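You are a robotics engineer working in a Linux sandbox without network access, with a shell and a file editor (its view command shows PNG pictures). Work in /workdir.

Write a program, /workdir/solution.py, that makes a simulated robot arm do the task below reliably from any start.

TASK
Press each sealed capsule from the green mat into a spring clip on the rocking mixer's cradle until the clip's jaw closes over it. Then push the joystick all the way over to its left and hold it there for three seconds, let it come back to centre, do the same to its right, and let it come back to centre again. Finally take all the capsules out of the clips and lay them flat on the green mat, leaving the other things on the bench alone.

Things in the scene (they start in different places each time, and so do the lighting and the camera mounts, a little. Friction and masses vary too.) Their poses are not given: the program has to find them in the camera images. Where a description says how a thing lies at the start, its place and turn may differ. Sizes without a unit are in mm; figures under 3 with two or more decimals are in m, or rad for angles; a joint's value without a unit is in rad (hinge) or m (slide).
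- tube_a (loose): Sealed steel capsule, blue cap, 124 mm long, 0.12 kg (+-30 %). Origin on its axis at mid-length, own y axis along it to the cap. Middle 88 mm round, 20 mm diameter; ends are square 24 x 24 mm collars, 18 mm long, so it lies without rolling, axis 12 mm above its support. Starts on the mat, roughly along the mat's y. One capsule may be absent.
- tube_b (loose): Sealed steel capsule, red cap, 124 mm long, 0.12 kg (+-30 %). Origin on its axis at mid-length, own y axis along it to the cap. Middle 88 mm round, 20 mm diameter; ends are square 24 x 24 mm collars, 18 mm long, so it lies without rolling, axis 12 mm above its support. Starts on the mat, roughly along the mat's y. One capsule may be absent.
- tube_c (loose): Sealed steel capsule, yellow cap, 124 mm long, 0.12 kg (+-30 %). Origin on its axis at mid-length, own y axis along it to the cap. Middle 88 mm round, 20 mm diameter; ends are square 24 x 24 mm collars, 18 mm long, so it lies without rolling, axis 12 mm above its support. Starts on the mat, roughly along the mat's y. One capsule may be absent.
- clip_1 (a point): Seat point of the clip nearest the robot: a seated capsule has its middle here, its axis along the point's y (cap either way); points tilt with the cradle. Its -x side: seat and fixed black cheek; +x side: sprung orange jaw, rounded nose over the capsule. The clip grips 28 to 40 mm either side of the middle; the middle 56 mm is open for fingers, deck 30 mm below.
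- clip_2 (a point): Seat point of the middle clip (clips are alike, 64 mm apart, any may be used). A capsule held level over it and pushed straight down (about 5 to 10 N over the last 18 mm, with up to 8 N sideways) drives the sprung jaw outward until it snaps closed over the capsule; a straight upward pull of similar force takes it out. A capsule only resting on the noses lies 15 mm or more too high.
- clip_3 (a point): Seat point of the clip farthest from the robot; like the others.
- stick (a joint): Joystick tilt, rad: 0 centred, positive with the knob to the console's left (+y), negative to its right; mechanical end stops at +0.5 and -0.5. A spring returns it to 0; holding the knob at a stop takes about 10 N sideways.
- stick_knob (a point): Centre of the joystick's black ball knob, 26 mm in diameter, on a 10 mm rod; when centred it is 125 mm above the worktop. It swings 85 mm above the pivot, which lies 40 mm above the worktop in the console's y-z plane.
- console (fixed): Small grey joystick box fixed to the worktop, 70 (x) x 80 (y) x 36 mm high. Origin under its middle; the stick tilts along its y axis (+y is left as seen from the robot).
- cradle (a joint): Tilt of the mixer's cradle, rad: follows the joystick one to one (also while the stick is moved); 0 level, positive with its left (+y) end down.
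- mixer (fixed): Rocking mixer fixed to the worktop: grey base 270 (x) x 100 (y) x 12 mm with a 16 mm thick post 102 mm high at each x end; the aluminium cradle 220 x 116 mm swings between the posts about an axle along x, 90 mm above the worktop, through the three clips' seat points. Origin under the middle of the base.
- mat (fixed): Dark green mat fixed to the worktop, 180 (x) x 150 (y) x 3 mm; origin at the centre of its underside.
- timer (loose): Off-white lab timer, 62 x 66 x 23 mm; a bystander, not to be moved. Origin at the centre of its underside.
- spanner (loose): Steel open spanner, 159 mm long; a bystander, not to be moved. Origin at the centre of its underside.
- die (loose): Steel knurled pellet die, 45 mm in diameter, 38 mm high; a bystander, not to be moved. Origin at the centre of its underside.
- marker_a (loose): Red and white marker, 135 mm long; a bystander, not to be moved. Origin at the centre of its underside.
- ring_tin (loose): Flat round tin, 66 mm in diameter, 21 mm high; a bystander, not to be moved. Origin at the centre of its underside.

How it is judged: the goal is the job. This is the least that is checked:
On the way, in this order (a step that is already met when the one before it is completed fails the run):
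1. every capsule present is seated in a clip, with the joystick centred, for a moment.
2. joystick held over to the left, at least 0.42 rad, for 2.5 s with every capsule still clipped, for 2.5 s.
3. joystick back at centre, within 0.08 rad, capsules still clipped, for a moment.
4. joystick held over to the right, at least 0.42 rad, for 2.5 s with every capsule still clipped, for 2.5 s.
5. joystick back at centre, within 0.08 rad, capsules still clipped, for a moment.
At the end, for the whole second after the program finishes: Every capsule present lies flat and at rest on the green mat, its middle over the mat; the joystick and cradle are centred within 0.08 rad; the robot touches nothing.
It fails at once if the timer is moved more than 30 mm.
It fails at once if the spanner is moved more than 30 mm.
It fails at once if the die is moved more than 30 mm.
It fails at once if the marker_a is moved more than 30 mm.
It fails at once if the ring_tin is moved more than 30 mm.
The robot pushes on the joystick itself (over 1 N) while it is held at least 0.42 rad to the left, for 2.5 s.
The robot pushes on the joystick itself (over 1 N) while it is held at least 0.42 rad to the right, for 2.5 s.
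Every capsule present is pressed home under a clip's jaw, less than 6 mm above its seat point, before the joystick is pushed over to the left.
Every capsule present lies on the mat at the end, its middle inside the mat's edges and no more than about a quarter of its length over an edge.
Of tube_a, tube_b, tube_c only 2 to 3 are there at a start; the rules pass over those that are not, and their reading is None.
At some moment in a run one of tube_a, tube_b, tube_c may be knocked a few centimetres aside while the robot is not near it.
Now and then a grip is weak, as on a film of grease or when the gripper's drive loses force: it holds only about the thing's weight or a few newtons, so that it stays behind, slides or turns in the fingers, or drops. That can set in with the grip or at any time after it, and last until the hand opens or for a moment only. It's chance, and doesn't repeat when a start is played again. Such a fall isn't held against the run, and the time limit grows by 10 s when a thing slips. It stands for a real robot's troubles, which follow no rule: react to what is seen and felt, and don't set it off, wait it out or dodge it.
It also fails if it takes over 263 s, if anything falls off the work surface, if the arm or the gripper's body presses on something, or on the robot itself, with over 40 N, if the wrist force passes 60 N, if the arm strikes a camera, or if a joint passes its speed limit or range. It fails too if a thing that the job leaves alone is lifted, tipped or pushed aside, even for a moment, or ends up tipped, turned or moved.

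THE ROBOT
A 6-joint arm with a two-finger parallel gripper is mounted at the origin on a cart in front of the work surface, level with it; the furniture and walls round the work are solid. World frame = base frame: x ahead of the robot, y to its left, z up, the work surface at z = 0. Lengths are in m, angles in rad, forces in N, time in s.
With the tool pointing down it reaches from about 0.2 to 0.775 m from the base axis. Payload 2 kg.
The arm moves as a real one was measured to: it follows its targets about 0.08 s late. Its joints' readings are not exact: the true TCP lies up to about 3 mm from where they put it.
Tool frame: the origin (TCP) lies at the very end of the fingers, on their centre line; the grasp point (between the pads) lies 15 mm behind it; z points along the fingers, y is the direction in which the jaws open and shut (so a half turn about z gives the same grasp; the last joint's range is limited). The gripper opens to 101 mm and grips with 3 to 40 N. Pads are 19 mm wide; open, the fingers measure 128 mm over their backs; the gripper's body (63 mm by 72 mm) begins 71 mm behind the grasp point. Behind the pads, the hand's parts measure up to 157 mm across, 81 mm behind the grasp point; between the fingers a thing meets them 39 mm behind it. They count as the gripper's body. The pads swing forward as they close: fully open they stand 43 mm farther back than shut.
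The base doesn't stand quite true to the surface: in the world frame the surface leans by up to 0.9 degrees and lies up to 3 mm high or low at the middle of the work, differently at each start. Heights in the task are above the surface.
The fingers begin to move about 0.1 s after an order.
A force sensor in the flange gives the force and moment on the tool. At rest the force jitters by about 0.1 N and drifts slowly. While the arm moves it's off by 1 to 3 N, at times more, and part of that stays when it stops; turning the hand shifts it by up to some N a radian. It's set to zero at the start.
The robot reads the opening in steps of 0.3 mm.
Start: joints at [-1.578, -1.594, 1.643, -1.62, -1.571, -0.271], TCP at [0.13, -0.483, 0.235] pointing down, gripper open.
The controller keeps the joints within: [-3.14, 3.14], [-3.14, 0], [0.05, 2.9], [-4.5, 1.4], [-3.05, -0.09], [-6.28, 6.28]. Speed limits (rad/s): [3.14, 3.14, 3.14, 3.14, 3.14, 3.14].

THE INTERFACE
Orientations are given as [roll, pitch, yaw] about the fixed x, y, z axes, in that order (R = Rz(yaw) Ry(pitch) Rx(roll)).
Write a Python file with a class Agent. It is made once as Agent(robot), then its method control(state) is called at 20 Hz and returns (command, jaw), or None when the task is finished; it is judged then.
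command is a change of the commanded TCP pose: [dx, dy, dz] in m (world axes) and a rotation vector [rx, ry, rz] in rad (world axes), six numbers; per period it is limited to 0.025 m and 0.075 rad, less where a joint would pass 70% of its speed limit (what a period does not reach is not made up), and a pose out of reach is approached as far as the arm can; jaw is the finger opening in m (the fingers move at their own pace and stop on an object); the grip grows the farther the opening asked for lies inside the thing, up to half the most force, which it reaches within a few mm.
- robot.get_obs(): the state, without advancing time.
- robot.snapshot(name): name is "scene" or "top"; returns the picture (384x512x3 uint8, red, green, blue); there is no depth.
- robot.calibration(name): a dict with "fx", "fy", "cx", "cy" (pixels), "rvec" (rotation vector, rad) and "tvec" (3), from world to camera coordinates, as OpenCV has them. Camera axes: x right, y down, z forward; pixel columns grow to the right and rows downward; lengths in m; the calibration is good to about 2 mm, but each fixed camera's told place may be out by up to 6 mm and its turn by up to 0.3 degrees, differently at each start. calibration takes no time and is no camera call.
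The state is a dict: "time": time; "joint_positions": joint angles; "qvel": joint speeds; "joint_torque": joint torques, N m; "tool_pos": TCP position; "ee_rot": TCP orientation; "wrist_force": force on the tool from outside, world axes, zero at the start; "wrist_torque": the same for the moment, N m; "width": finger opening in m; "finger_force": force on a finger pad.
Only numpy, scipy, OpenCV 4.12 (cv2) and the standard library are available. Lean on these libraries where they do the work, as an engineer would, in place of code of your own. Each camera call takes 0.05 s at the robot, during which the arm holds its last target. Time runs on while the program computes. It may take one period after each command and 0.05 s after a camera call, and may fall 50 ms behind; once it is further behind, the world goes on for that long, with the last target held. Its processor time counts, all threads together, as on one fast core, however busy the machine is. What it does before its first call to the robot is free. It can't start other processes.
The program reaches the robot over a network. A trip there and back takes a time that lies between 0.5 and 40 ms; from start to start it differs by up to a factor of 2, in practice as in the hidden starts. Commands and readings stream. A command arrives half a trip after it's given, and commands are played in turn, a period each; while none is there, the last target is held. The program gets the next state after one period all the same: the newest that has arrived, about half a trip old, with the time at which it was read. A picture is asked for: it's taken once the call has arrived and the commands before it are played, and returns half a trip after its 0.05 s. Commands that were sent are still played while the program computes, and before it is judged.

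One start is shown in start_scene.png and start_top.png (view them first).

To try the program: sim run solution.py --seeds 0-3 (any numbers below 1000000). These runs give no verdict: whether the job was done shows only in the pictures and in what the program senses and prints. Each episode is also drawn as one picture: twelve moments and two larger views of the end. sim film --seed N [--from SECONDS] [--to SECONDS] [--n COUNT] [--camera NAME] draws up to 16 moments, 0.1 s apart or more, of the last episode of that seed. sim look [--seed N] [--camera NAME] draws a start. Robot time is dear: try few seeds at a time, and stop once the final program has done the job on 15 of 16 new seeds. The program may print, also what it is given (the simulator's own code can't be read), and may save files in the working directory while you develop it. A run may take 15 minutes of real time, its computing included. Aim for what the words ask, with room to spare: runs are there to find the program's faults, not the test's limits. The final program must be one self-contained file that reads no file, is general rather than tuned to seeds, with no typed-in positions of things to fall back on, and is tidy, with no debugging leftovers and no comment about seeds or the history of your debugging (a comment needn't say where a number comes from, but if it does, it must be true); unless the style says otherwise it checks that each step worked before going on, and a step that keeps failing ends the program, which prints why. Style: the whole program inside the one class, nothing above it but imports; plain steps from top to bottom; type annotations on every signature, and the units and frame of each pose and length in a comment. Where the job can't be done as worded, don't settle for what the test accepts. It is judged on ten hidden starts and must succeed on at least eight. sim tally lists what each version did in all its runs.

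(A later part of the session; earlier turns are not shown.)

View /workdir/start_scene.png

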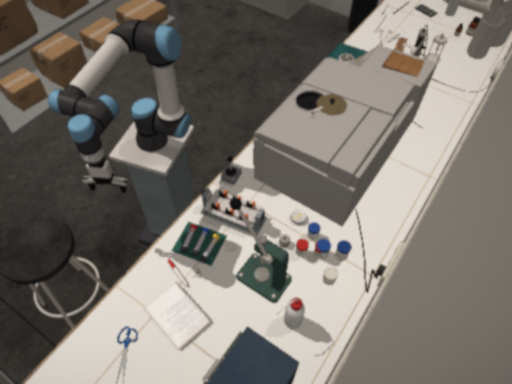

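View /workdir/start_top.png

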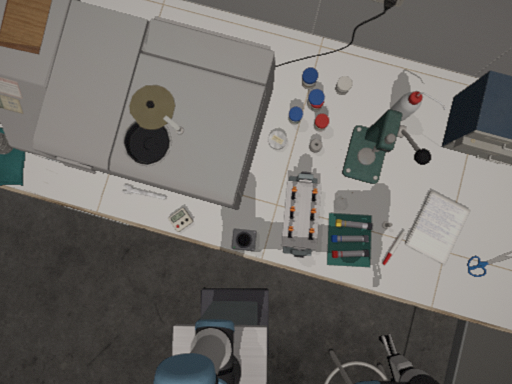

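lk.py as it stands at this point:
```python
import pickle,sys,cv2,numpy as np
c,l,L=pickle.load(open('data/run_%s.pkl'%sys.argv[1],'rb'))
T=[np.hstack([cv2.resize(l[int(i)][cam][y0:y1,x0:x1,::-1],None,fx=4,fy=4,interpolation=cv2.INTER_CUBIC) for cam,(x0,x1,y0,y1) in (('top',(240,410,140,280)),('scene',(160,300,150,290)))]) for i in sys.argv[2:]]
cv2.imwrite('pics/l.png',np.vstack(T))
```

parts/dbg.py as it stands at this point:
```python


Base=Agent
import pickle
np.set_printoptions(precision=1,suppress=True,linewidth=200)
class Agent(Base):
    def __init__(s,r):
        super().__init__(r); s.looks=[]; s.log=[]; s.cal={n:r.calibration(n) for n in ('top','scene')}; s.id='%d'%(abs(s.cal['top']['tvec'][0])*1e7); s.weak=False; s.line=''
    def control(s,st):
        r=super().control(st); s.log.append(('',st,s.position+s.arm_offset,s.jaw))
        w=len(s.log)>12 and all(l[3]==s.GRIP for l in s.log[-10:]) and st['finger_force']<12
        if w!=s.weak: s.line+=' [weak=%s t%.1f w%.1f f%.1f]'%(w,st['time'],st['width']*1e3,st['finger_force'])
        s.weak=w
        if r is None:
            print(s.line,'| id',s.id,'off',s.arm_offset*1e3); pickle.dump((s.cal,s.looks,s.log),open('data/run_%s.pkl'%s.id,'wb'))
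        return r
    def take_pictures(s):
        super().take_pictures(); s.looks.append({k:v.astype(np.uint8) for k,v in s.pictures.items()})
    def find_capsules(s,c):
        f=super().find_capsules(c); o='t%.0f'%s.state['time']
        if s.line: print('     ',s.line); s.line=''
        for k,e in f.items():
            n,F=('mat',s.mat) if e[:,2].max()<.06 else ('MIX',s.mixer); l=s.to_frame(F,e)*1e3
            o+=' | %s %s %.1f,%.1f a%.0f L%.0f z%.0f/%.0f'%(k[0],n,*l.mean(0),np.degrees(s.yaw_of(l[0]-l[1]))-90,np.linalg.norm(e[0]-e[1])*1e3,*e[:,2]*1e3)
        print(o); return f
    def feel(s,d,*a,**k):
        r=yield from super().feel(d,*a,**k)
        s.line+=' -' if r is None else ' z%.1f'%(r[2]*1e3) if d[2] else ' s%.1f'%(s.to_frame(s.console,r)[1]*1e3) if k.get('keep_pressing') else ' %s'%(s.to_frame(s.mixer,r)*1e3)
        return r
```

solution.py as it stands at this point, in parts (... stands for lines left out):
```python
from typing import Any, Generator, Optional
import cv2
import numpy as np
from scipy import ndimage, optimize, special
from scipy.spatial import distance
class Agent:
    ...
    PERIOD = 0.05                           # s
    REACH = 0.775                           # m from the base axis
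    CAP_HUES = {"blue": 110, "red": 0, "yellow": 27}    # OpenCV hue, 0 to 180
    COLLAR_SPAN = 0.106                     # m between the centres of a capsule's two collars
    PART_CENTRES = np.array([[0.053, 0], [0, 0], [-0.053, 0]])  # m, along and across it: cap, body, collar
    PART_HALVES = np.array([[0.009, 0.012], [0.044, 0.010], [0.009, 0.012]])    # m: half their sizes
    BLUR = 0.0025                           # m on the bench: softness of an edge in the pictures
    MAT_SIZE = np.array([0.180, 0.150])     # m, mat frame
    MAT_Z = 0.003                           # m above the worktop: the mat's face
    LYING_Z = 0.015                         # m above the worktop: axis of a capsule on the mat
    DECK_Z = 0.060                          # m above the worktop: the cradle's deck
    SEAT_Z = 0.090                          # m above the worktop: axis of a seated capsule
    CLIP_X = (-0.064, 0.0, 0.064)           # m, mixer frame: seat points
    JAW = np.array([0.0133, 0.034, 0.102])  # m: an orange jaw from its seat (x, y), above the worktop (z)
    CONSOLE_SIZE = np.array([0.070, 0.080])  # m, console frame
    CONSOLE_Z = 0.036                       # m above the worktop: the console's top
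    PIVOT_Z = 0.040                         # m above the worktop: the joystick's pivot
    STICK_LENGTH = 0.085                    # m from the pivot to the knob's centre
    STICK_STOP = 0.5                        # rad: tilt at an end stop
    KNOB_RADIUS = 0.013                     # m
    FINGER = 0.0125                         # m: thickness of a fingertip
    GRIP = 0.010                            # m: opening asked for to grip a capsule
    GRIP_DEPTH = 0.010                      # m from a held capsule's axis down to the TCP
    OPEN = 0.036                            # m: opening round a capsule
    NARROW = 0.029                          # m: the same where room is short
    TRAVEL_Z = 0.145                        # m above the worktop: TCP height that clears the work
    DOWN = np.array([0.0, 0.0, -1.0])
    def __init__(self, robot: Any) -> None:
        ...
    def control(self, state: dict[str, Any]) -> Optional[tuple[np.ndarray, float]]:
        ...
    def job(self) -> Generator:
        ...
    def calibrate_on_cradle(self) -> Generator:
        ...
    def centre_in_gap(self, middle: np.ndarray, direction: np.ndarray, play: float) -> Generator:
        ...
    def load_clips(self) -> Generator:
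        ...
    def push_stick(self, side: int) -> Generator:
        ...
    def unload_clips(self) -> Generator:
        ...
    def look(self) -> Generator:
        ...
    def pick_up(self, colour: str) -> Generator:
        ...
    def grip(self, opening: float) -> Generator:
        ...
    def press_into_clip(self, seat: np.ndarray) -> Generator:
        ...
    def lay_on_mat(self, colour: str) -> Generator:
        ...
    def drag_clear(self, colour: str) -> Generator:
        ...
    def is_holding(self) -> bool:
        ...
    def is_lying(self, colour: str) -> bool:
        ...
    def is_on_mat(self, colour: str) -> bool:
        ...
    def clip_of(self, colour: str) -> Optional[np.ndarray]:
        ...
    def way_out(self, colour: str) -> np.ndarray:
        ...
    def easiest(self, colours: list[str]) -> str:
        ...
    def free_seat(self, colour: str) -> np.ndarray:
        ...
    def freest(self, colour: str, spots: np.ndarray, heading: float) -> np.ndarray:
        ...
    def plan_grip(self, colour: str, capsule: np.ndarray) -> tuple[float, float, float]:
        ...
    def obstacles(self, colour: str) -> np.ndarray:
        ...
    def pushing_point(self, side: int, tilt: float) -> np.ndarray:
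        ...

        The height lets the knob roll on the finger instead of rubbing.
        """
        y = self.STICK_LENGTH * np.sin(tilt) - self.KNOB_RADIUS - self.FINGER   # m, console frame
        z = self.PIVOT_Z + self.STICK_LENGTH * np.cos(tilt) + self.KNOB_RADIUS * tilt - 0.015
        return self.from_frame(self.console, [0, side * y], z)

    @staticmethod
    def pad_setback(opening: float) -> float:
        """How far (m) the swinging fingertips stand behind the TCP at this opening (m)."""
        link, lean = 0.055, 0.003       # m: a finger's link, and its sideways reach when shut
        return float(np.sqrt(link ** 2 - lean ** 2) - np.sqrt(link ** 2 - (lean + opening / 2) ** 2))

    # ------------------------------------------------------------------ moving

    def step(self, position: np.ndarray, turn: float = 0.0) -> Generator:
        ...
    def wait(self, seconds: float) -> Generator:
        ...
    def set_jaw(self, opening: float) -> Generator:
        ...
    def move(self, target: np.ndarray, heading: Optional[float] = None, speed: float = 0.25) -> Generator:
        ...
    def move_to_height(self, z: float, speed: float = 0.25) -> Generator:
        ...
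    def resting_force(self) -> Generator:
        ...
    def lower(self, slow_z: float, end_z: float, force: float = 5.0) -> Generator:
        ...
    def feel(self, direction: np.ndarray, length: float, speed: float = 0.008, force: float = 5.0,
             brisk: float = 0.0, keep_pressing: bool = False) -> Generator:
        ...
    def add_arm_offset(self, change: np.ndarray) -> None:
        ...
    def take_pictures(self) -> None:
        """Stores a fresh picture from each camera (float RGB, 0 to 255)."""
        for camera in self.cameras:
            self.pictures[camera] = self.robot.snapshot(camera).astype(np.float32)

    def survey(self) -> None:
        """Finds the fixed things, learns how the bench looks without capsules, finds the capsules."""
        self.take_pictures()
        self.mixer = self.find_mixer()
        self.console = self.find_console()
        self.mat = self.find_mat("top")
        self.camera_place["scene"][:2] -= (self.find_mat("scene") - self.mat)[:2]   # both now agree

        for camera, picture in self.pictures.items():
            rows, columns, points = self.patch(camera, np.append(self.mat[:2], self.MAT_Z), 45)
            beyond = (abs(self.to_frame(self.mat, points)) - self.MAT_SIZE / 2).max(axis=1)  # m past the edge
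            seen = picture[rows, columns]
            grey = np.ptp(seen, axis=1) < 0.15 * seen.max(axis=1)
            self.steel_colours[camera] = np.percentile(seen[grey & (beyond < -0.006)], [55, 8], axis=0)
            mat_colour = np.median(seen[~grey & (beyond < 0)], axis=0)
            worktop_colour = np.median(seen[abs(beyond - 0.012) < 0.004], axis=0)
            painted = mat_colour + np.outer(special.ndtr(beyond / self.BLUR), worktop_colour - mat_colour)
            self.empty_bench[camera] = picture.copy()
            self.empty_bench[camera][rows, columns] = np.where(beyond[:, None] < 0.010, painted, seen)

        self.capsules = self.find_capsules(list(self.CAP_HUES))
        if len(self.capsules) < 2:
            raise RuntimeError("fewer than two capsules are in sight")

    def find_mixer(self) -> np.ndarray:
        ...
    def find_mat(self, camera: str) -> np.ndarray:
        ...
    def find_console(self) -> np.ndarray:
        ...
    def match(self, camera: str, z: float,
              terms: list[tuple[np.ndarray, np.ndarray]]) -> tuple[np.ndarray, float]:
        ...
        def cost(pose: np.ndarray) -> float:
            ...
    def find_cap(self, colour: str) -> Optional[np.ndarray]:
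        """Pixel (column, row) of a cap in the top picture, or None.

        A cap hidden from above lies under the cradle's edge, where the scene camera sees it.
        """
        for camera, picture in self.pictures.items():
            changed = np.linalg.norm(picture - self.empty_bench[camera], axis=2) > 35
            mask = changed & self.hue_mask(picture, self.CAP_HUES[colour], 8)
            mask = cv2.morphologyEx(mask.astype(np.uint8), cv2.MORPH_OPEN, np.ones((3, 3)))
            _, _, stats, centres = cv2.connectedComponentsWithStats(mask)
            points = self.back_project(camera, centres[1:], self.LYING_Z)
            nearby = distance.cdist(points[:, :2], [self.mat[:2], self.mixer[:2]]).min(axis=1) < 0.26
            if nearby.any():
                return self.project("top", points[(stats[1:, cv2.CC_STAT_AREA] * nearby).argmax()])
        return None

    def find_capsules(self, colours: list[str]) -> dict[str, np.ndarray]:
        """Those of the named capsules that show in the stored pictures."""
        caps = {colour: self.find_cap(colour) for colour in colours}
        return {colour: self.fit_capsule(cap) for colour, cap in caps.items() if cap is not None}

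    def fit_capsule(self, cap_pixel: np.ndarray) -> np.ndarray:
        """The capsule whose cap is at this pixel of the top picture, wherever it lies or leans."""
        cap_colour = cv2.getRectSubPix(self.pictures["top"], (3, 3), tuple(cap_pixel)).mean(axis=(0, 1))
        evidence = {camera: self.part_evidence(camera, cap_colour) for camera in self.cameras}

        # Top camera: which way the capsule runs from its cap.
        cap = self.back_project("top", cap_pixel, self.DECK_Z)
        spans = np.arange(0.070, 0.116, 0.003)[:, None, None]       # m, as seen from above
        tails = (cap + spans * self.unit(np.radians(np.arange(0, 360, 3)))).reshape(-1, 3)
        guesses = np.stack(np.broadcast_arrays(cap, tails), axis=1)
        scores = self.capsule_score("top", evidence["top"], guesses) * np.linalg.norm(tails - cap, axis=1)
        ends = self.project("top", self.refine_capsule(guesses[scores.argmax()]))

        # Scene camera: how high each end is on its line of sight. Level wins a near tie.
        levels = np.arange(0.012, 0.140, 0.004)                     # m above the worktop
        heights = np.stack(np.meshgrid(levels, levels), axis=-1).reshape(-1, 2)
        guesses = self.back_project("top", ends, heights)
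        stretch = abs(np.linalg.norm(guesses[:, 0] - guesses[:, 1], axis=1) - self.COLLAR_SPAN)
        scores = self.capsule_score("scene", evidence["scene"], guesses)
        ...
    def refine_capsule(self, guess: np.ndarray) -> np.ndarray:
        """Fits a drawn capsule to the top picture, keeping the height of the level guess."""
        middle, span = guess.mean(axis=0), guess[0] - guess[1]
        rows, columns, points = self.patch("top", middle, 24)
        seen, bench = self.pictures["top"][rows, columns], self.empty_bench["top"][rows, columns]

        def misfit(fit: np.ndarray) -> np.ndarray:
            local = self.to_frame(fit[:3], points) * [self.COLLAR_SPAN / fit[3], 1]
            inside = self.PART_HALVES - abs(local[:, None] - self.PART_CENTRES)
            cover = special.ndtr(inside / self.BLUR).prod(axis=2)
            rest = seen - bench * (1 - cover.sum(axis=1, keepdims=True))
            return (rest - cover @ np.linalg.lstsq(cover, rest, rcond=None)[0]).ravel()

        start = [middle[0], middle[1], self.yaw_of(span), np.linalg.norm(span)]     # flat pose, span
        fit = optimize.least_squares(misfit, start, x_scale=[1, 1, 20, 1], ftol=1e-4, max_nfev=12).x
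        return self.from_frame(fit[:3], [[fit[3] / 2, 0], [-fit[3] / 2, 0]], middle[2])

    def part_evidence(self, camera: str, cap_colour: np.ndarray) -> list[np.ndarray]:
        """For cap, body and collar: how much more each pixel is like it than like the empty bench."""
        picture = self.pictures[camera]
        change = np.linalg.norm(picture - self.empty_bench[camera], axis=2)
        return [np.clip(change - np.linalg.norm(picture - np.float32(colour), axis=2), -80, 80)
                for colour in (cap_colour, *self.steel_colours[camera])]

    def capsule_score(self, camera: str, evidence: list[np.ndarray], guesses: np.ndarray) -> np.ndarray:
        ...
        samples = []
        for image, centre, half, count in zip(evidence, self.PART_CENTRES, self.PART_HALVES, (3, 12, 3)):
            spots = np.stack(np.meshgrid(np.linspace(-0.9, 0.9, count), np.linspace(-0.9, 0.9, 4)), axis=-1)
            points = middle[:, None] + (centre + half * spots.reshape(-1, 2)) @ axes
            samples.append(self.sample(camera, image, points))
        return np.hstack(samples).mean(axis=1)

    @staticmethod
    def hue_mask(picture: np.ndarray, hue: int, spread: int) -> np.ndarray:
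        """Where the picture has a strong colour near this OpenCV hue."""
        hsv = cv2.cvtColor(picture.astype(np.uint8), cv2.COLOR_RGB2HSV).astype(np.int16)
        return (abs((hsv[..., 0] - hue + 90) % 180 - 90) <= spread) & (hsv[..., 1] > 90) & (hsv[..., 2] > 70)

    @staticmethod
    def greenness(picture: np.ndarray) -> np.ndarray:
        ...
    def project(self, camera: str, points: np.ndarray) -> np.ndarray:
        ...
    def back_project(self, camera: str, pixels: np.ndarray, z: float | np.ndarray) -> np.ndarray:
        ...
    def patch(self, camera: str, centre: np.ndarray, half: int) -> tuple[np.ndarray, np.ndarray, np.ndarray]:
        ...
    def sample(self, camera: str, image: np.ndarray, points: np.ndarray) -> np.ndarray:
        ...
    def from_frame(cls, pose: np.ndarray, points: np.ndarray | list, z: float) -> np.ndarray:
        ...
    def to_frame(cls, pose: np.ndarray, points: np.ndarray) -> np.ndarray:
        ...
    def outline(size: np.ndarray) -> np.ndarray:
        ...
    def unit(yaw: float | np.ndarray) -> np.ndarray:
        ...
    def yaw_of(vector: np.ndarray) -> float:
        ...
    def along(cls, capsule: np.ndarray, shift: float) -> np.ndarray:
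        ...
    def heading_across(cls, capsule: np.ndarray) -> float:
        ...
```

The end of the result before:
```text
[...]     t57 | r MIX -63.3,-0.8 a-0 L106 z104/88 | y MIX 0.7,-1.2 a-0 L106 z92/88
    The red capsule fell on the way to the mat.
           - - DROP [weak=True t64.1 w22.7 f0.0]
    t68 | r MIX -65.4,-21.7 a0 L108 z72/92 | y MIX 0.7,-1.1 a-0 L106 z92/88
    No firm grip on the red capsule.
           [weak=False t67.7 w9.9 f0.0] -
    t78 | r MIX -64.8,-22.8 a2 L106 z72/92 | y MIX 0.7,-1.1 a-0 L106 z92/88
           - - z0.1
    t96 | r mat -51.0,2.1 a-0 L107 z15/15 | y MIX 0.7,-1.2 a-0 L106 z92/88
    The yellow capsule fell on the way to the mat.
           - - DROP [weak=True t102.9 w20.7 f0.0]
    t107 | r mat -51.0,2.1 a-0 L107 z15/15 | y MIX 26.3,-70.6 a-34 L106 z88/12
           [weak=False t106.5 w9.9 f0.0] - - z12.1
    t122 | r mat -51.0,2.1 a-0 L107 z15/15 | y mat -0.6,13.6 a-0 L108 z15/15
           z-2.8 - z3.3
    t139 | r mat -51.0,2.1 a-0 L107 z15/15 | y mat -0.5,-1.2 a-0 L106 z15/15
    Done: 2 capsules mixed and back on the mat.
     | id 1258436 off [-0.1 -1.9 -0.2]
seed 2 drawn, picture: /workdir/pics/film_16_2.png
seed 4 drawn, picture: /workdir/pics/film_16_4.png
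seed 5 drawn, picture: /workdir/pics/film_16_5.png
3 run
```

```bash
cd /workdir; python3 lk.py 1243992 4 6 9 11; cp pics/l.png pics/l1.png; python3 lk.py 1258436 5 8; cp pics/l.png pics/l2.png; python3 lk.py 1166151 1 3; python3 - <<'E'
import pickle,numpy as np,cv2
cv2.imwrite('pics/l2.png',np.vstack([cv2.imread('pics/l2.png'),cv2.imread('pics/l.png')]))
np.set_printoptions(precision=1,suppress=True,linewidth=200)
for k,a,b,n in (('1166151',79.6,82.2,2),('1243992',95.5,98.2,3),('1258436',72,75.2,3)):
  c,l,L=pickle.load(open('data/run_%s.pkl'%k,'rb'));print(k)
  for _,s,p,j in L[::n]:
    if a<s['time']<b: print(' %.2f'%s['time'],s['tool_pos']*1e3,(p-s['tool_pos'])*1e3,s['wrist_force'],'w%.1f f%.1f'%(s['width']*1e3,s['finger_force']))
E
```

View /workdir/pics/l1.png

View /workdir/pics/l2.png

```text
1166151
 79.70 [451.1 -34.7 107.6] [ 0.   1.9 -0.7] [-1.1 -4.9  4.3] w-0.0 f3.2
 79.80 [451.3 -34.  107.4] [ 0.   1.9 -0.8] [-1.6 -5.5  5.4] w-0.0 f3.2
 79.90 [451.5 -33.3 107.1] [ 0.   1.9 -0.8] [-2.  -5.2  5.4] w-0.0 f3.2
 80.00 [451.7 -32.5 106.9] [-0.   1.9 -0.8] [-1.6 -5.4  6.1] w-0.0 f3.2
 80.10 [451.8 -31.8 106.6] [-0.   1.9 -0.9] [-1.8 -4.7  6.2] w-0.0 f3.2
 80.20 [452.  -31.1 106.4] [-0.   1.9 -0.9] [-2.8 -4.9  6.9] w-0.0 f3.3
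 80.30 [452.2 -30.4 106.1] [-0.   1.9 -0.9] [-2.2 -5.1  7.3] w-0.0 f3.3
 80.40 [452.3 -29.6 105.9] [-0.   1.9 -0.9] [-2.1 -5.4  7.3] w-0.0 f3.3
 80.50 [452.5 -28.9 105.6] [-0.1  1.9 -0.9] [-2.1 -5.6  7.7] w-0.0 f3.4
 80.60 [452.6 -28.6 105.5] [-0.   2.4 -1.1] [-4.8 -9.5 12.2] w0.0 f5.9
 80.70 [452.7 -28.4 105.4] [-0.1  2.2 -1. ] [ -7.9 -13.2  15.5] w0.0 f7.9
 80.80 [452.8 -28.4 105.4] [-0.2  2.1 -1. ] [ -8.1 -13.7  16. ] w0.0 f8.2
 80.90 [452.8 -28.4 105.4] [-0.2  2.1 -1. ] [ -8.4 -13.7  15.4] w0.0 f8.2
 81.00 [452.8 -28.4 105.4] [-0.2  2.1 -1. ] [ -8.3 -13.6  16. ] w0.0 f8.2
 81.10 [452.8 -28.4 105.4] [-0.2  2.1 -1. ] [ -8.2 -13.5  15.6] w0.0 f8.2
 81.20 [452.8 -28.4 105.4] [-0.2  2.1 -1. ] [ -8.1 -13.5  15.8] w0.0 f8.2
 81.30 [452.8 -28.4 105.4] [-0.2  2.1 -1. ] [ -8.2 -13.7  15.8] w0.0 f8.2
 81.40 [452.8 -28.4 105.4] [-0.2  2.1 -1. ] [ -8.3 -13.8  15.6] w0.0 f8.2
 81.50 [452.8 -28.4 105.4] [-0.2  2.1 -1. ] [ -8.1 -13.7  15.9] w0.0 f8.2
 81.60 [452.8 -28.4 105.4] [-0.2  2.1 -1. ] [ -8.2 -13.7  15.5] w0.0 f8.2
 81.70 [452.8 -28.4 105.4] [-0.2  2.1 -1. ] [ -8.  -13.8  15.7] w0.0 f8.2
 81.80 [452.8 -28.4 105.4] [-0.2  2.2 -1. ] [ -8.2 -13.7  15.7] w0.0 f8.2
 81.90 [452.8 -28.4 105.4] [-0.2  2.2 -1. ] [ -8.4 -13.7  15.7] w0.0 f8.2
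 82.00 [452.8 -28.4 105.4] [-0.2  2.1 -1. ] [ -8.2 -13.4  15.5] w0.0 f8.2
 82.10 [452.8 -28.4 105.4] [-0.2  2.2 -1. ] [ -8.1 -13.6  15.7] w0.0 f8.2
1243992
 95.64 [ 494.8 -205.1   85.5] [ 0.  -0.  -1.1] [-0.3  0.5  0.6] w36.1 f0.0
 95.79 [ 494.8 -205.1   84.3] [ 0.  -0.  -1.1] [-0.   0.6  0.3] w36.1 f0.0
 95.94 [ 494.9 -205.1   83.2] [ 0.   0.  -1.1] [0.5 1.2 0.4] w36.1 f0.0
 96.09 [ 494.9 -205.1   82. ] [ 0.   0.  -1.1] [0.3 0.9 0.2] w36.1 f0.0
 96.24 [ 494.9 -205.1   80.8] [ 0.  -0.  -1.1] [0.2 0.9 0.5] w36.1 f0.0
 96.39 [ 494.8 -205.1   79.5] [ 0.  -0.  -0.9] [0.6 0.6 0.5] w36.1 f0.0
 96.54 [ 494.8 -205.1   78.7] [ 0. -0. -0.] [0.2 1.1 0.4] w36.1 f0.0
 96.69 [ 495.2 -205.1   78.8] [-0.4  0.  -0.1] [11.3  2.5  4. ] w19.6 f9.5
 96.84 [ 495.6 -205.2   79.1] [-0.7  0.1 -0.4] [5.6 0.8 1. ] w19.0 f19.8
 96.99 [ 495.6 -205.2   79. ] [-0.7  0.1 -0.4] [5.5 0.7 0.5] w19.3 f15.2
 97.14 [ 495.6 -205.2   79. ] [-0.7  0.1 -0.4] [5.7 0.5 0.6] w19.3 f14.8
 97.29 [ 495.5 -205.1   79.7] [-0.7  0.   3.5] [ 6.6  0.5 -1.3] w19.3 f14.4
 97.44 [ 495.5 -205.1   83.9] [-0.7 -0.   3.8] [ 5.7  0.7 -1.4] w19.3 f12.9
 97.59 [ 495.5 -205.1   88.4] [-0.6 -0.   3.8] [ 5.6  0.3 -1.5] w19.3 f13.0
 97.74 [ 495.5 -205.1   92.9] [-0.6 -0.   3.8] [ 6.   0.2 -1.5] w19.0 f13.0
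 97.89 [ 495.5 -205.1   97.4] [-0.6  0.   1.3] [ 4.3  1.  -0.5] w19.0 f12.9
 98.04 [ 495.4 -205.3   99.8] [-0.6  0.2  9.4] [3.8 0.2 2.3] w18.2 f12.5
 98.19 [ 494.9 -205.2  112.1] [-0.   0.1 20. ] [ 0.5  1.7 -0.6] w9.9 f0.0
1258436
 72.01 [ 497.5 -193.9   75.3] [ 0.   0.  -2.4] [ 0.7 -0.1  0.3] w36.1 f0.0
 72.16 [ 497.5 -193.9   72.6] [ 0.   0.  -2.4] [ 0.9 -0.1  0.7] w36.1 f0.0
 72.31 [ 497.5 -193.9   69.9] [ 0.   0.  -1.9] [ 1.2 -0.2  0.7] w36.1 f0.0
 72.46 [ 497.4 -193.9   67.8] [ 0.  -0.  -1.1] [0.8 0.  1. ] w36.1 f0.0
 72.61 [ 497.5 -193.9   66.6] [ 0.  -0.  -1.1] [ 0.5 -0.   0.6] w36.1 f0.0
 72.76 [ 497.5 -193.9   65.4] [ 0.   0.  -1.1] [ 0.4 -0.6  0.6] w36.1 f0.0
 72.91 [ 497.5 -193.9   64.2] [ 0.   0.  -1.1] [ 0.7 -0.5  0.4] w36.1 f0.0
 73.06 [ 497.5 -193.9   63. ] [ 0.  -0.  -1.1] [ 0.6 -0.1  0.5] w36.1 f0.0
 73.21 [ 497.5 -193.9   61.8] [-0.  -0.  -0.9] [ 0.6 -0.5  0.1] w36.1 f0.0
 73.36 [ 497.4 -193.9   61. ] [ 0. -0. -0.] [ 1.2 -0.2  0.4] w36.1 f0.0
 73.51 [ 497.5 -193.9   60.9] [ 0. -0.  0.] [ 1.2 -0.5  0.1] w19.3 f0.0
 73.66 [ 496.8 -193.7   60.6] [ 0.7 -0.1  0.3] [-4.8  1.   0.4] w12.8 f16.5
 73.81 [ 496.8 -193.7   60.6] [ 0.7 -0.1  0.3] [-4.7  0.7  0. ] w12.8 f16.6
 73.96 [ 497.4 -193.9   60.9] [ 0.1 -0.   0.1] [ 0.4 -0.4 -0.1] w23.0 f0.0
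 74.11 [ 497.5 -193.9   60.9] [0. 0. 0.] [ 0.6 -0.  -0.4] w36.1 f0.0
 74.26 [ 497.5 -193.9   60.9] [-0. -0.  0.] [ 0.8  0.  -0.3] w36.1 f0.0
 74.41 [ 497.5 -193.9   60.9] [-0. -0.  0.] [ 0.6 -0.2 -0.3] w32.1 f0.0
 74.56 [ 497.  -193.8   60.7] [ 0.5 -0.1  0.2] [-6.1  0.3 -1.5] w13.6 f15.4
 74.71 [ 496.9 -193.8   60.7] [ 0.6 -0.1  0.3] [-4.8  0.3  0. ] w13.6 f15.6
 74.86 [ 496.9 -193.8   60.7] [ 0.6 -0.1  0.3] [-4.7  0.3  0.2] w13.6 f15.6
 75.01 [ 497.5 -193.9   60.9] [ 0. -0.  0.] [ 0.7 -0.2  0.2] w30.1 f0.0
 75.16 [ 497.5 -193.9   60.9] [-0. -0.  0.] [ 0.8  0.  -0.4] w36.1 f0.0
```

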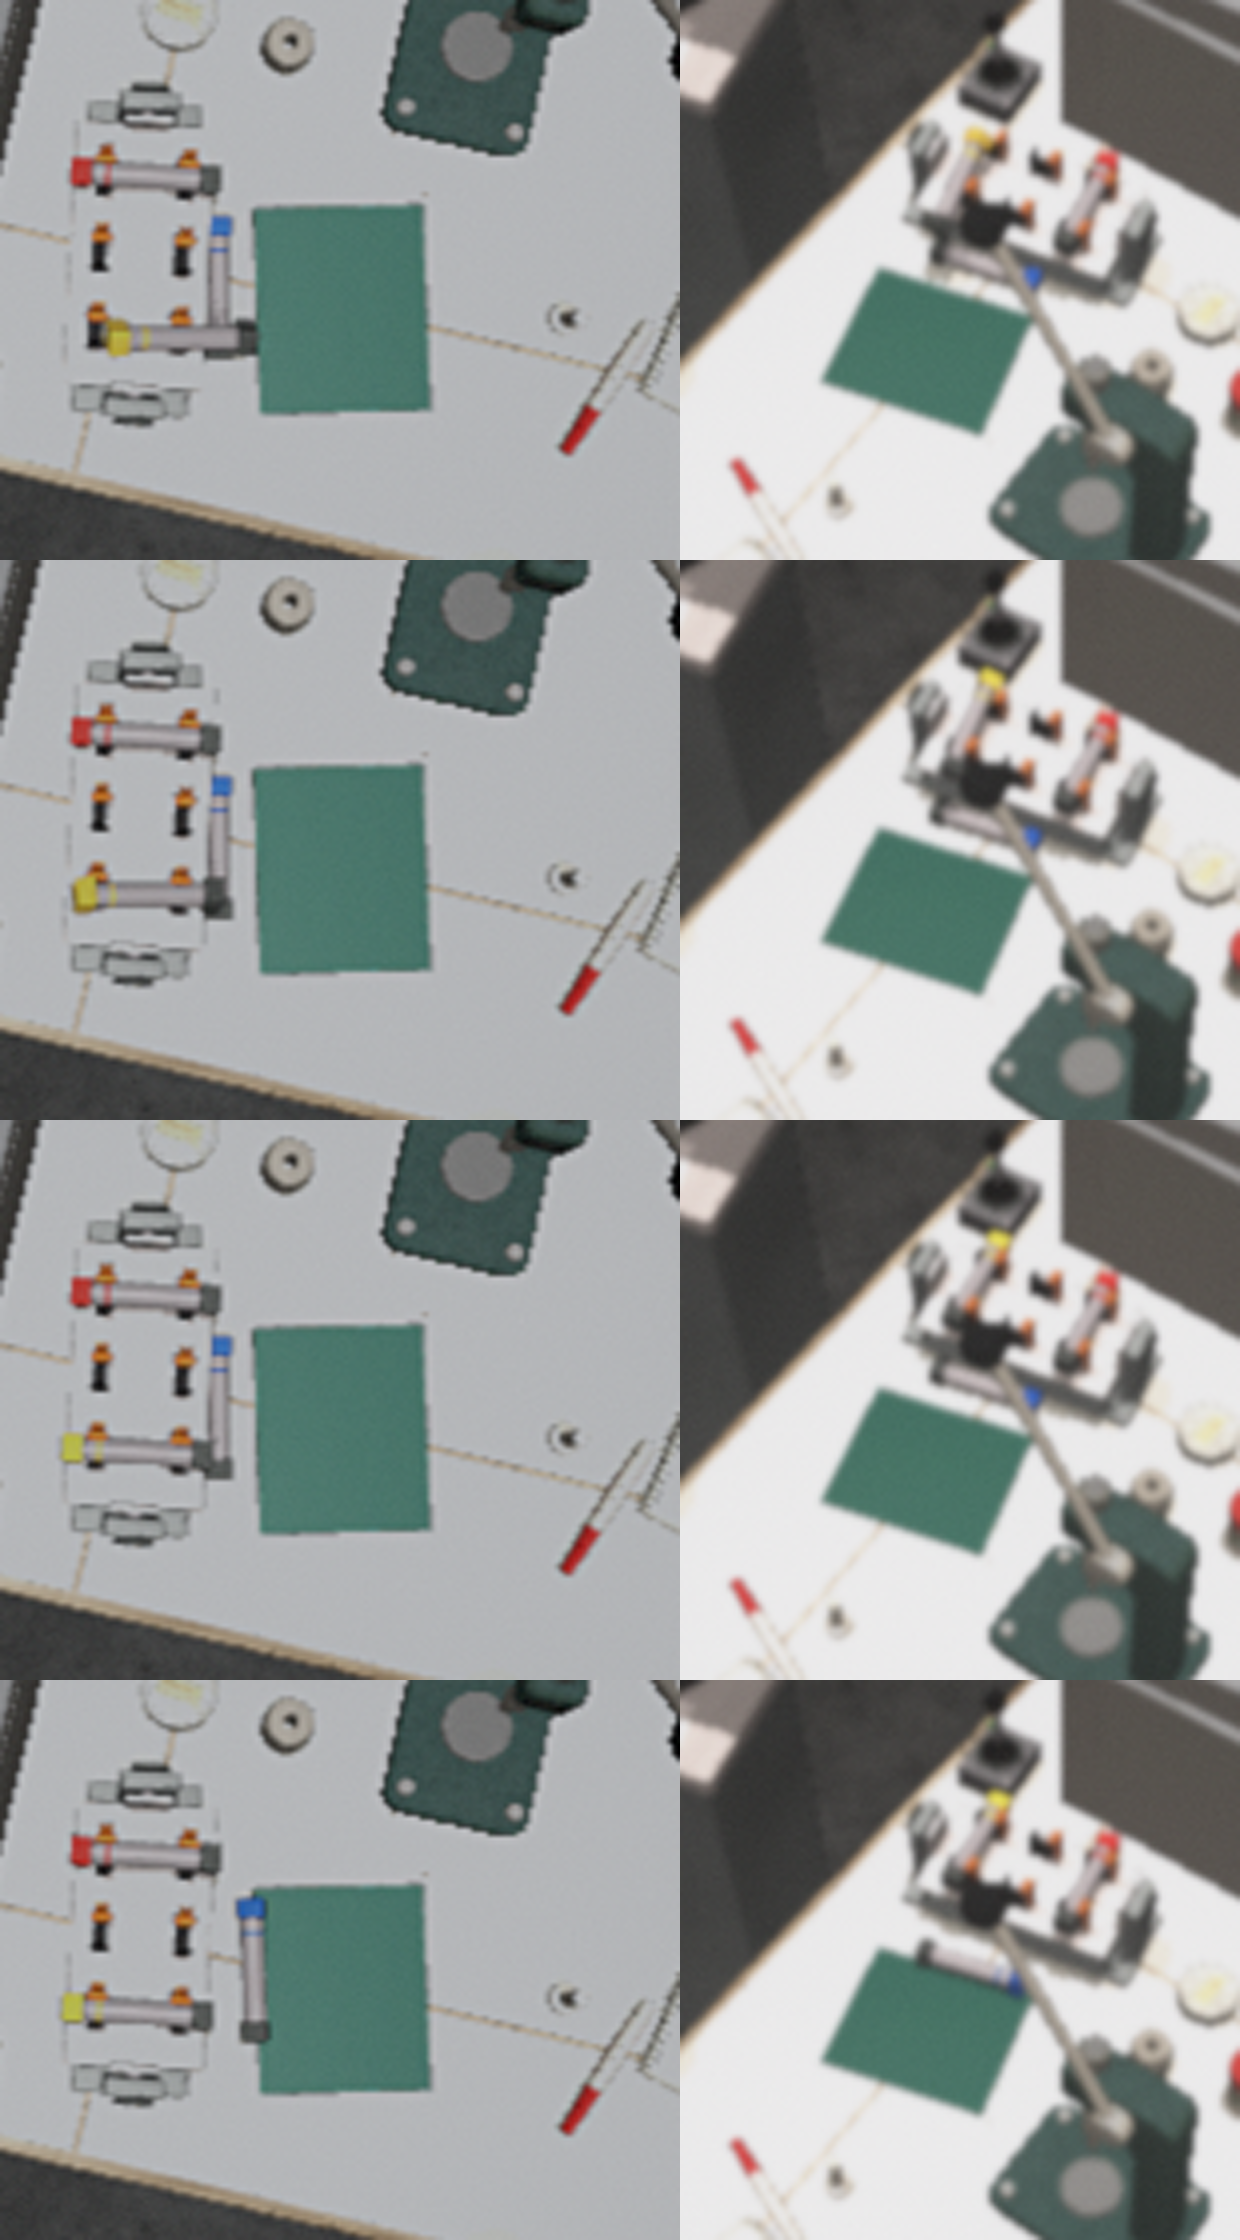

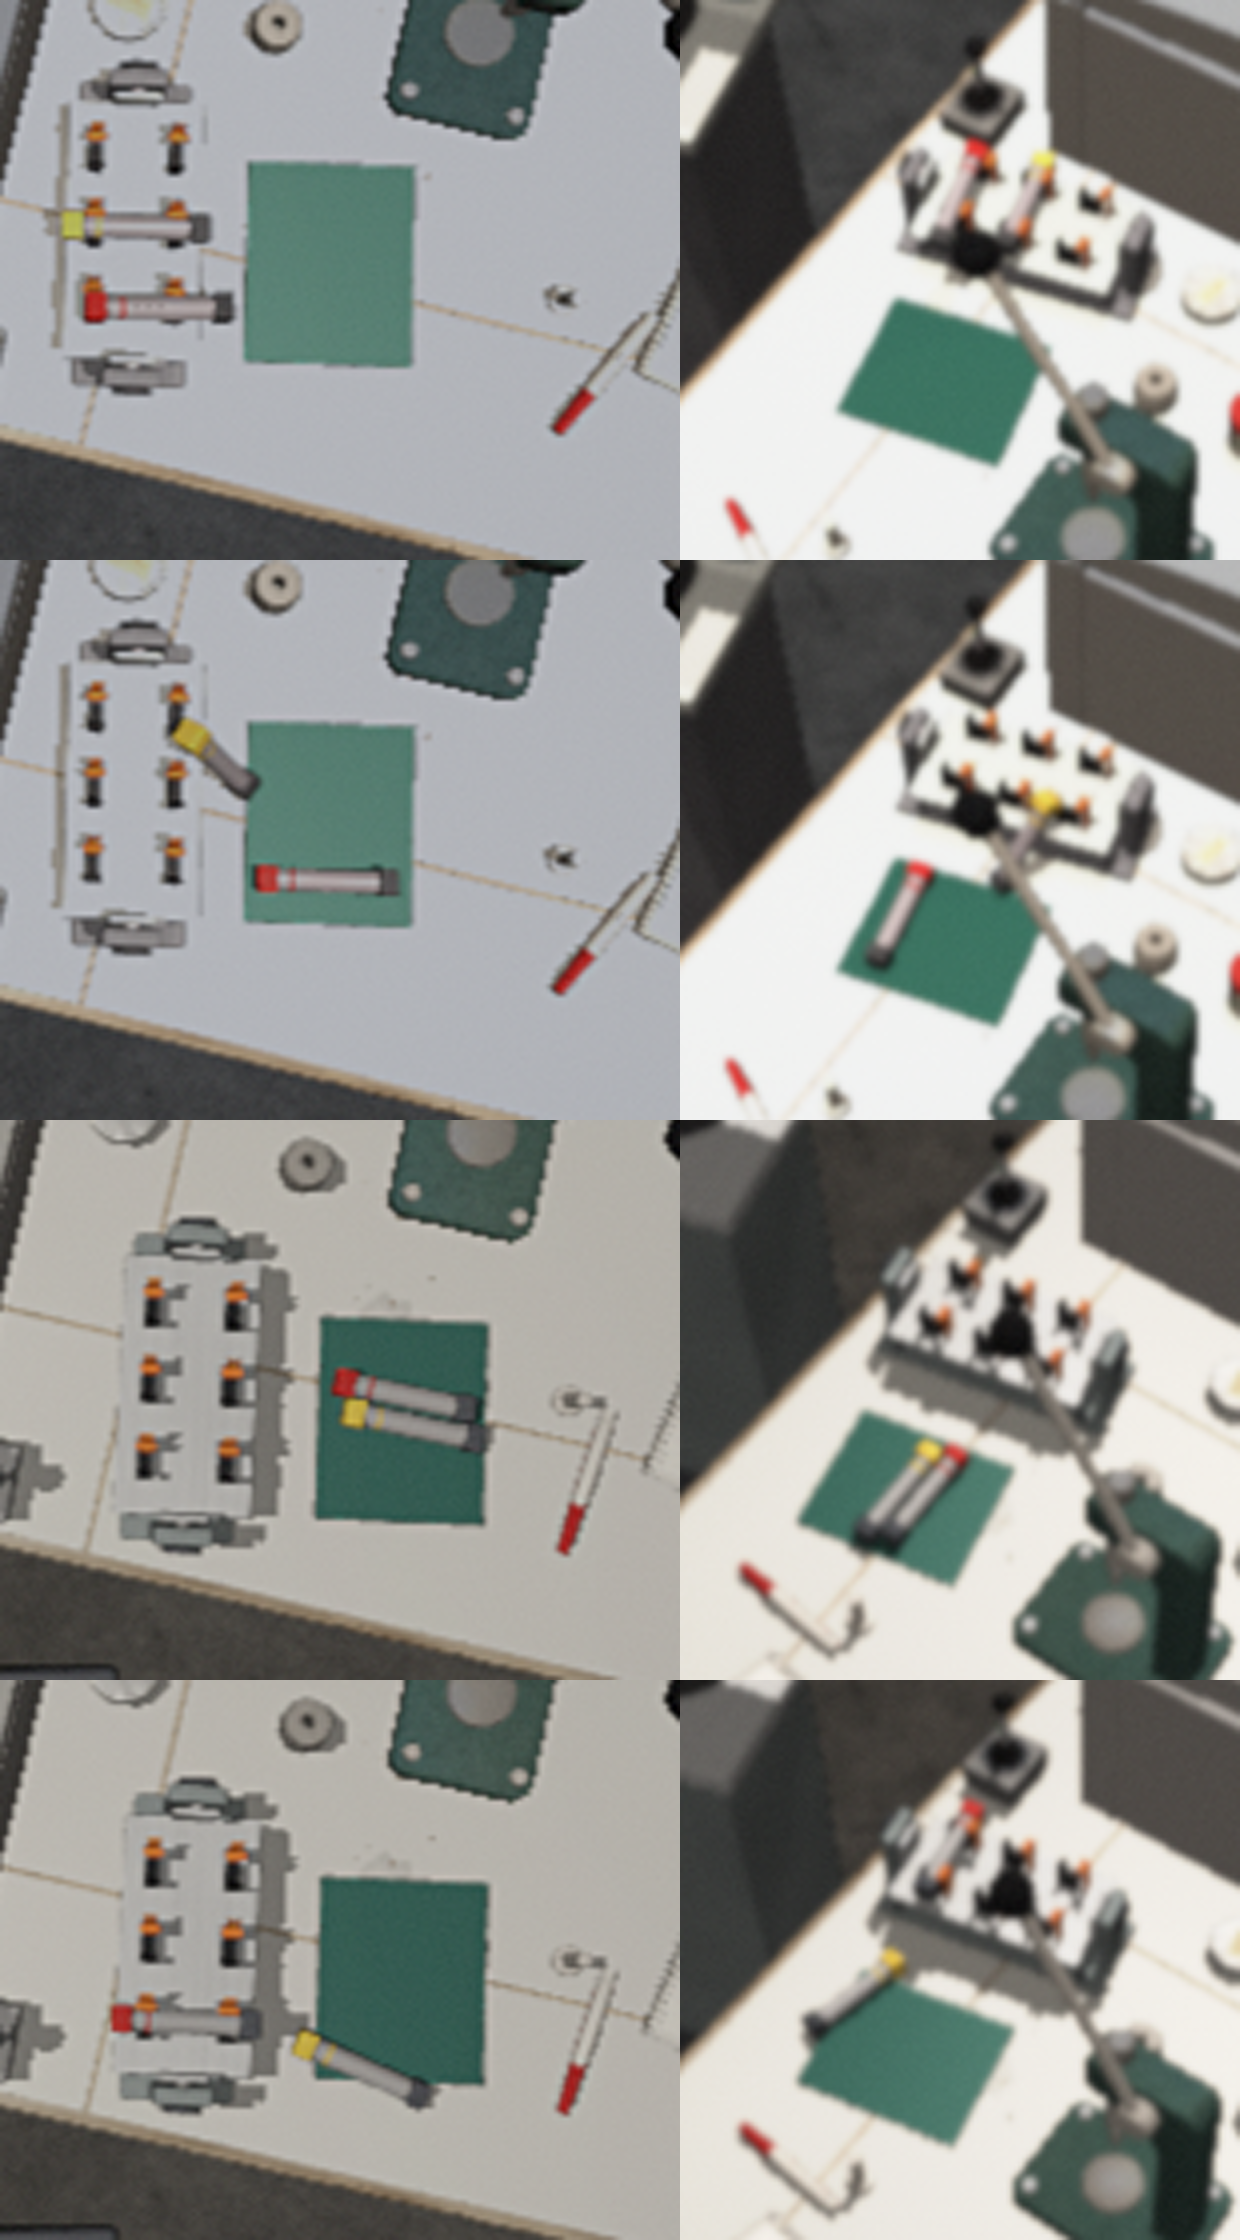

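```bash
cd /workdir; mkdir -p keep; cp data/run_* keep/; python3 - <<'E'
def rep(s,a,b):
    assert s.count(a)==1,a
    return s.replace(a,b)
s=open('solution.py').read()
a=s.index("        caps = {colour: self.find_cap"); b=s.index("        seen, bench = self.pictures")
s=s[:a]+'''        caps = {colour: self.find_cap(colour) for colour in colours}
        guesses = {colour: self.guess_capsule(colour, cap) for colour, cap in caps.items() if cap is not None}
        return {colour: self.fit_heights(colour, self.refine_capsule(colour, guesses)) for colour in guesses}

    def guess_capsule(self, colour: str, cap_pixel: np.ndarray) -> np.ndarray:
        """A level capsule that runs from its cap the way the top picture shows."""
        cap = self.back_project("top", cap_pixel, self.DECK_Z)
        spans = np.arange(0.058, 0.113, 0.003)[:, None, None]       # m, as seen from above
        tails = (cap + spans * self.unit(np.radians(np.arange(0, 360, 3)))).reshape(-1, 3)
        guesses = np.stack(np.broadcast_arrays(cap, tails), axis=1)
        _, body, collar = self.part_scores("top", colour, guesses)
        return guesses[(body * np.linalg.norm(tails - cap, axis=1) + collar * 0.03).argmax()]

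    def refine_capsule(self, colour: str, guesses: dict[str, np.ndarray]) -> np.ndarray:
        """Fits a drawn, level capsule to the top picture's pixels that are nearest to its guess."""
        middle, span = guesses[colour].mean(axis=0), guesses[colour][0] - guesses[colour][1]
        rows, columns, points = self.patch("top", middle, 24)
        gaps = {name: distance.cdist(points, np.linspace(*ends, 12)).min(axis=1)
                for name, ends in guesses.items()}
        own = gaps[colour] <= np.min(list(gaps.values()), axis=0)
        rows, columns, points = rows[own], columns[own], points[own]
'''+s[b:]
a=s.index("    def part_evidence"); b=s.index("    @staticmethod\n    def hue_mask")
s=s[:a]+'''    def fit_heights(self, colour: str, level: np.ndarray) -> np.ndarray:
        """Slides a capsule's ends along the top camera's lines of sight to suit the scene picture."""
        pixels = self.project("top", level)
        levels = np.arange(0.012, 0.140, 0.003)                     # m above the worktop
        heights = np.stack(np.meshgrid(levels, levels), axis=-1).reshape(-1, 2)
        guesses = self.back_project("top", pixels, heights)
        stretch = abs(np.linalg.norm(guesses[:, 0] - guesses[:, 1], axis=1) - self.COLLAR_SPAN)
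        scores = self.part_scores("scene", colour, guesses).mean(axis=0)
        best = heights[(scores - 150 * np.ptp(heights, axis=1) - 500 * stretch).argmax()]
        return self.back_project("top", pixels, self.LYING_Z if best.max() < 0.034 else best)

    def part_scores(self, camera: str, colour: str, guesses: np.ndarray) -> np.ndarray:
        """How much the picture looks like cap, body and collar (3 x n) where n guessed capsules put them."""
        picture = self.pictures[camera]
        change = np.linalg.norm(picture - self.empty_bench[camera], axis=2)
        evidence = [80.0 * self.cap_mask(camera, colour)]
        evidence += [np.clip(change - np.linalg.norm(picture - np.float32(steel), axis=2), -40, 80)
                     for steel in self.steel_colours[camera]]

        middle = guesses.mean(axis=1)
        along = (guesses[:, 0] - guesses[:, 1]) / self.COLLAR_SPAN
        across = np.cross(along, middle - self.camera_place[camera])
        axes = np.stack([along, across / np.linalg.norm(across, axis=1, keepdims=True)], axis=1)
        scores = []
        for image, centre, half, count in zip(evidence, self.PART_CENTRES, self.PART_HALVES, (4, 12, 4)):
            spots = np.stack(np.meshgrid(np.linspace(-0.9, 0.9, count), np.linspace(-0.9, 0.9, 4)), axis=-1)
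            points = middle[:, None] + (centre + half * spots.reshape(-1, 2)) @ axes
            scores.append(self.sample(camera, image, points).mean(axis=1))
        return np.array(scores)

    def cap_mask(self, camera: str, colour: str) -> np.ndarray:
        """Where a picture has a cap's colour and the empty bench has not."""
        changed = np.linalg.norm(self.pictures[camera] - self.empty_bench[camera], axis=2) > 35
        return changed & self.hue_mask(self.pictures[camera], self.CAP_HUES[colour], 8)

'''+s[b:]
s=rep(s,'''        for camera, picture in self.pictures.items():
            changed = np.linalg.norm(picture - self.empty_bench[camera], axis=2) > 35
            mask = changed & self.hue_mask(picture, self.CAP_HUES[colour], 8)
            mask = cv2.morphologyEx(mask.astype(np.uint8), cv2''','''        for camera in self.cameras:
            mask = cv2.morphologyEx(np.uint8(self.cap_mask(camera, colour)), cv2''')
open('solution.py','w').write(s)
E
cat > off.py <<'E'
import pickle,glob,sys,numpy as np,cv2
from solution import Agent
class R:
    def calibration(s,n): return s.c[n]
    def snapshot(s,n): return s.l[s.i][n]
    def get_obs(s): return s.L[0][1]
for f in sorted(glob.glob(sys.argv[1])):
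    r=R(); r.c,r.l,r.L=pickle.load(open(f,'rb')); r.i=0; s=Agent(r); s.survey(); print(f)
    for r.i in range(len(r.l)):
        s.take_pictures(); o=str(r.i)
        for k,e in s.find_capsules(list(s.capsules)).items():
            n,F=('mat',s.mat) if e[:,2].max()<.06 else ('MIX',s.mixer); l=s.to_frame(F,e)*1e3
            o+=' | %s %s %.1f,%.1f a%.0f L%.0f z%.0f/%.0f'%(k[0],n,*l.mean(0),np.degrees(s.yaw_of(l[0]-l[1]))-90,np.linalg.norm(e[0]-e[1])*1e3,*e[:,2]*1e3)
        print(o)
cv2.imwrite('pics/l.png',np.hstack([cv2.resize(r.l[i]['scene'][120:220,65:145,::-1],None,fx=6,fy=6,interpolation=cv2.INTER_CUBIC).clip(0,127)*2 for i in (0,1,-1)]))
E
python3 off.py 'keep/*'
```

View /workdir/pics/l.png

```text
keep/run_1166151.pkl
0 | r mat 18.5,-1.1 a-11 L109 z15/15 | y mat -52.4,1.7 a4 L109 z15/15
1 | r mat 21.3,-1.4 a-10 L109 z15/15 | y mat -2.7,-11.4 a-9 L111 z15/15
2 | r mat 21.6,-1.4 a-10 L109 z15/15 | y mat -35.3,-4.7 a-11 L109 z15/15
3 | r MIX -63.6,-0.1 a-0 L108 z102/90 | y mat -78.9,34.9 a-22 L111 z15/15
4 | r MIX -63.6,-0.2 a-0 L107 z99/90 | y MIX 0.3,-0.3 a-0 L107 z96/90
keep/run_1243992.pkl
0 | b mat 5.7,8.9 a-2 L107 z15/15 | r mat 54.9,8.9 a2 L107 z15/15 | y mat -53.1,5.0 a-5 L106 z15/15
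1 | b mat 5.7,8.9 a-2 L107 z15/15 | r mat 54.9,8.9 a2 L107 z15/15 | y mat -53.1,5.0 a-5 L106 z15/15
2 | b mat 20.9,106.1 a-93 L106 z15/15 | r mat 52.8,-0.1 a2 L108 z15/15 | y mat -53.1,5.0 a-5 L106 z15/15
3 | b mat 20.9,106.1 a-93 L106 z15/15 | r MIX 63.6,-0.3 a0 L106 z93/81 | y mat -53.1,5.0 a-5 L106 z15/15
4 | b mat 20.7,106.6 a-93 L106 z15/15 | r MIX 63.5,-0.4 a0 L106 z93/81 | y MIX -66.3,-36.0 a3 L107 z102/93
5 | b mat 21.0,106.1 a-93 L106 z15/15 | r MIX 63.6,-0.3 a0 L106 z93/81 | y mat -46.8,1.2 a0 L106 z15/15
6 | b mat 21.7,107.0 a-94 L105 z15/15 | r MIX 63.7,-0.3 a0 L106 z93/81 | y MIX -65.6,-10.9 a3 L112 z111/87
7 | b mat 21.7,107.0 a-94 L105 z15/15 | r MIX 63.7,-0.3 a0 L106 z93/81 | y MIX -65.6,-10.9 a4 L112 z111/87
8 | b mat 20.9,106.1 a-93 L106 z15/15 | r MIX 63.6,-0.3 a0 L106 z93/81 | y mat -53.3,1.4 a0 L106 z15/15
9 | b mat 21.0,106.6 a-94 L106 z15/15 | r MIX 63.6,-0.3 a0 L106 z93/81 | y MIX -63.6,-0.2 a-0 L109 z105/81
10 | b mat 17.9,89.3 a-90 L106 z15/15 | r MIX 63.9,-0.1 a0 L106 z96/84 | y MIX -63.8,-0.1 a-1 L107 z102/87
11 | b mat 18.0,78.7 a-89 L107 z15/15 | r MIX 63.9,-0.1 a0 L106 z96/84 | y MIX -63.8,-0.1 a-1 L107 z102/87
keep/run_1258436.pkl
0 | r mat -52.4,10.3 a-6 L107 z15/15 | y mat -1.2,-1.9 a-6 L105 z15/15
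1 | r mat -52.4,10.3 a-6 L107 z15/15 | y mat -1.2,-1.9 a-6 L105 z15/15
2 | r MIX -63.4,-0.9 a-0 L107 z108/87 | y mat -1.2,-1.9 a-6 L105 z15/15
3 | r MIX -63.3,-0.9 a-0 L107 z108/87 | y MIX 1.0,-1.4 a-0 L107 z90/81
4 | r MIX -63.4,-0.9 a-0 L107 z108/87 | y MIX 1.0,-1.4 a-0 L107 z90/81
5 | r MIX -65.9,-21.6 a1 L109 z117/93 | y MIX 1.0,-1.3 a-0 L107 z90/81
6 | r MIX -65.2,-22.7 a2 L107 z120/93 | y MIX 1.0,-1.3 a0 L107 z90/81
7 | r mat -51.0,2.1 a-0 L107 z15/15 | y MIX 0.9,-1.4 a0 L107 z93/81
8 | r mat -51.0,2.1 a-0 L107 z15/15 | y MIX 26.2,-70.6 a-33 L107 z90/12
9 | r mat -51.0,2.1 a-0 L107 z15/15 | y mat -0.6,13.6 a-0 L108 z15/15
10 | r mat -51.0,2.1 a-0 L107 z15/15 | y mat -0.5,-1.2 a-0 L106 z15/15
keep/run_1275010.pkl
0 | b mat -53.6,0.6 a7 L107 z15/15 | y mat -3.3,1.7 a-3 L106 z15/15
1 | b mat -53.6,0.6 a7 L107 z15/15 | y mat -3.3,1.7 a-3 L106 z15/15
2 | b MIX -62.7,-0.6 a-0 L109 z87/69 | y mat -29.6,81.6 a-7 L108 z15/15
3 | b MIX -62.7,-0.6 a-0 L109 z87/69 | y MIX 0.3,-0.0 a0 L105 z93/90
4 | b MIX -62.8,-1.7 a-0 L108 z87/72 | y MIX 0.3,-0.8 a0 L105 z93/93
5 | b mat -50.8,-2.5 a1 L107 z15/15 | y MIX 0.3,-0.8 a0 L105 z93/93
6 | b mat -50.8,-2.5 a1 L107 z15/15 | y mat -0.5,-2.7 a1 L106 z15/15
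```

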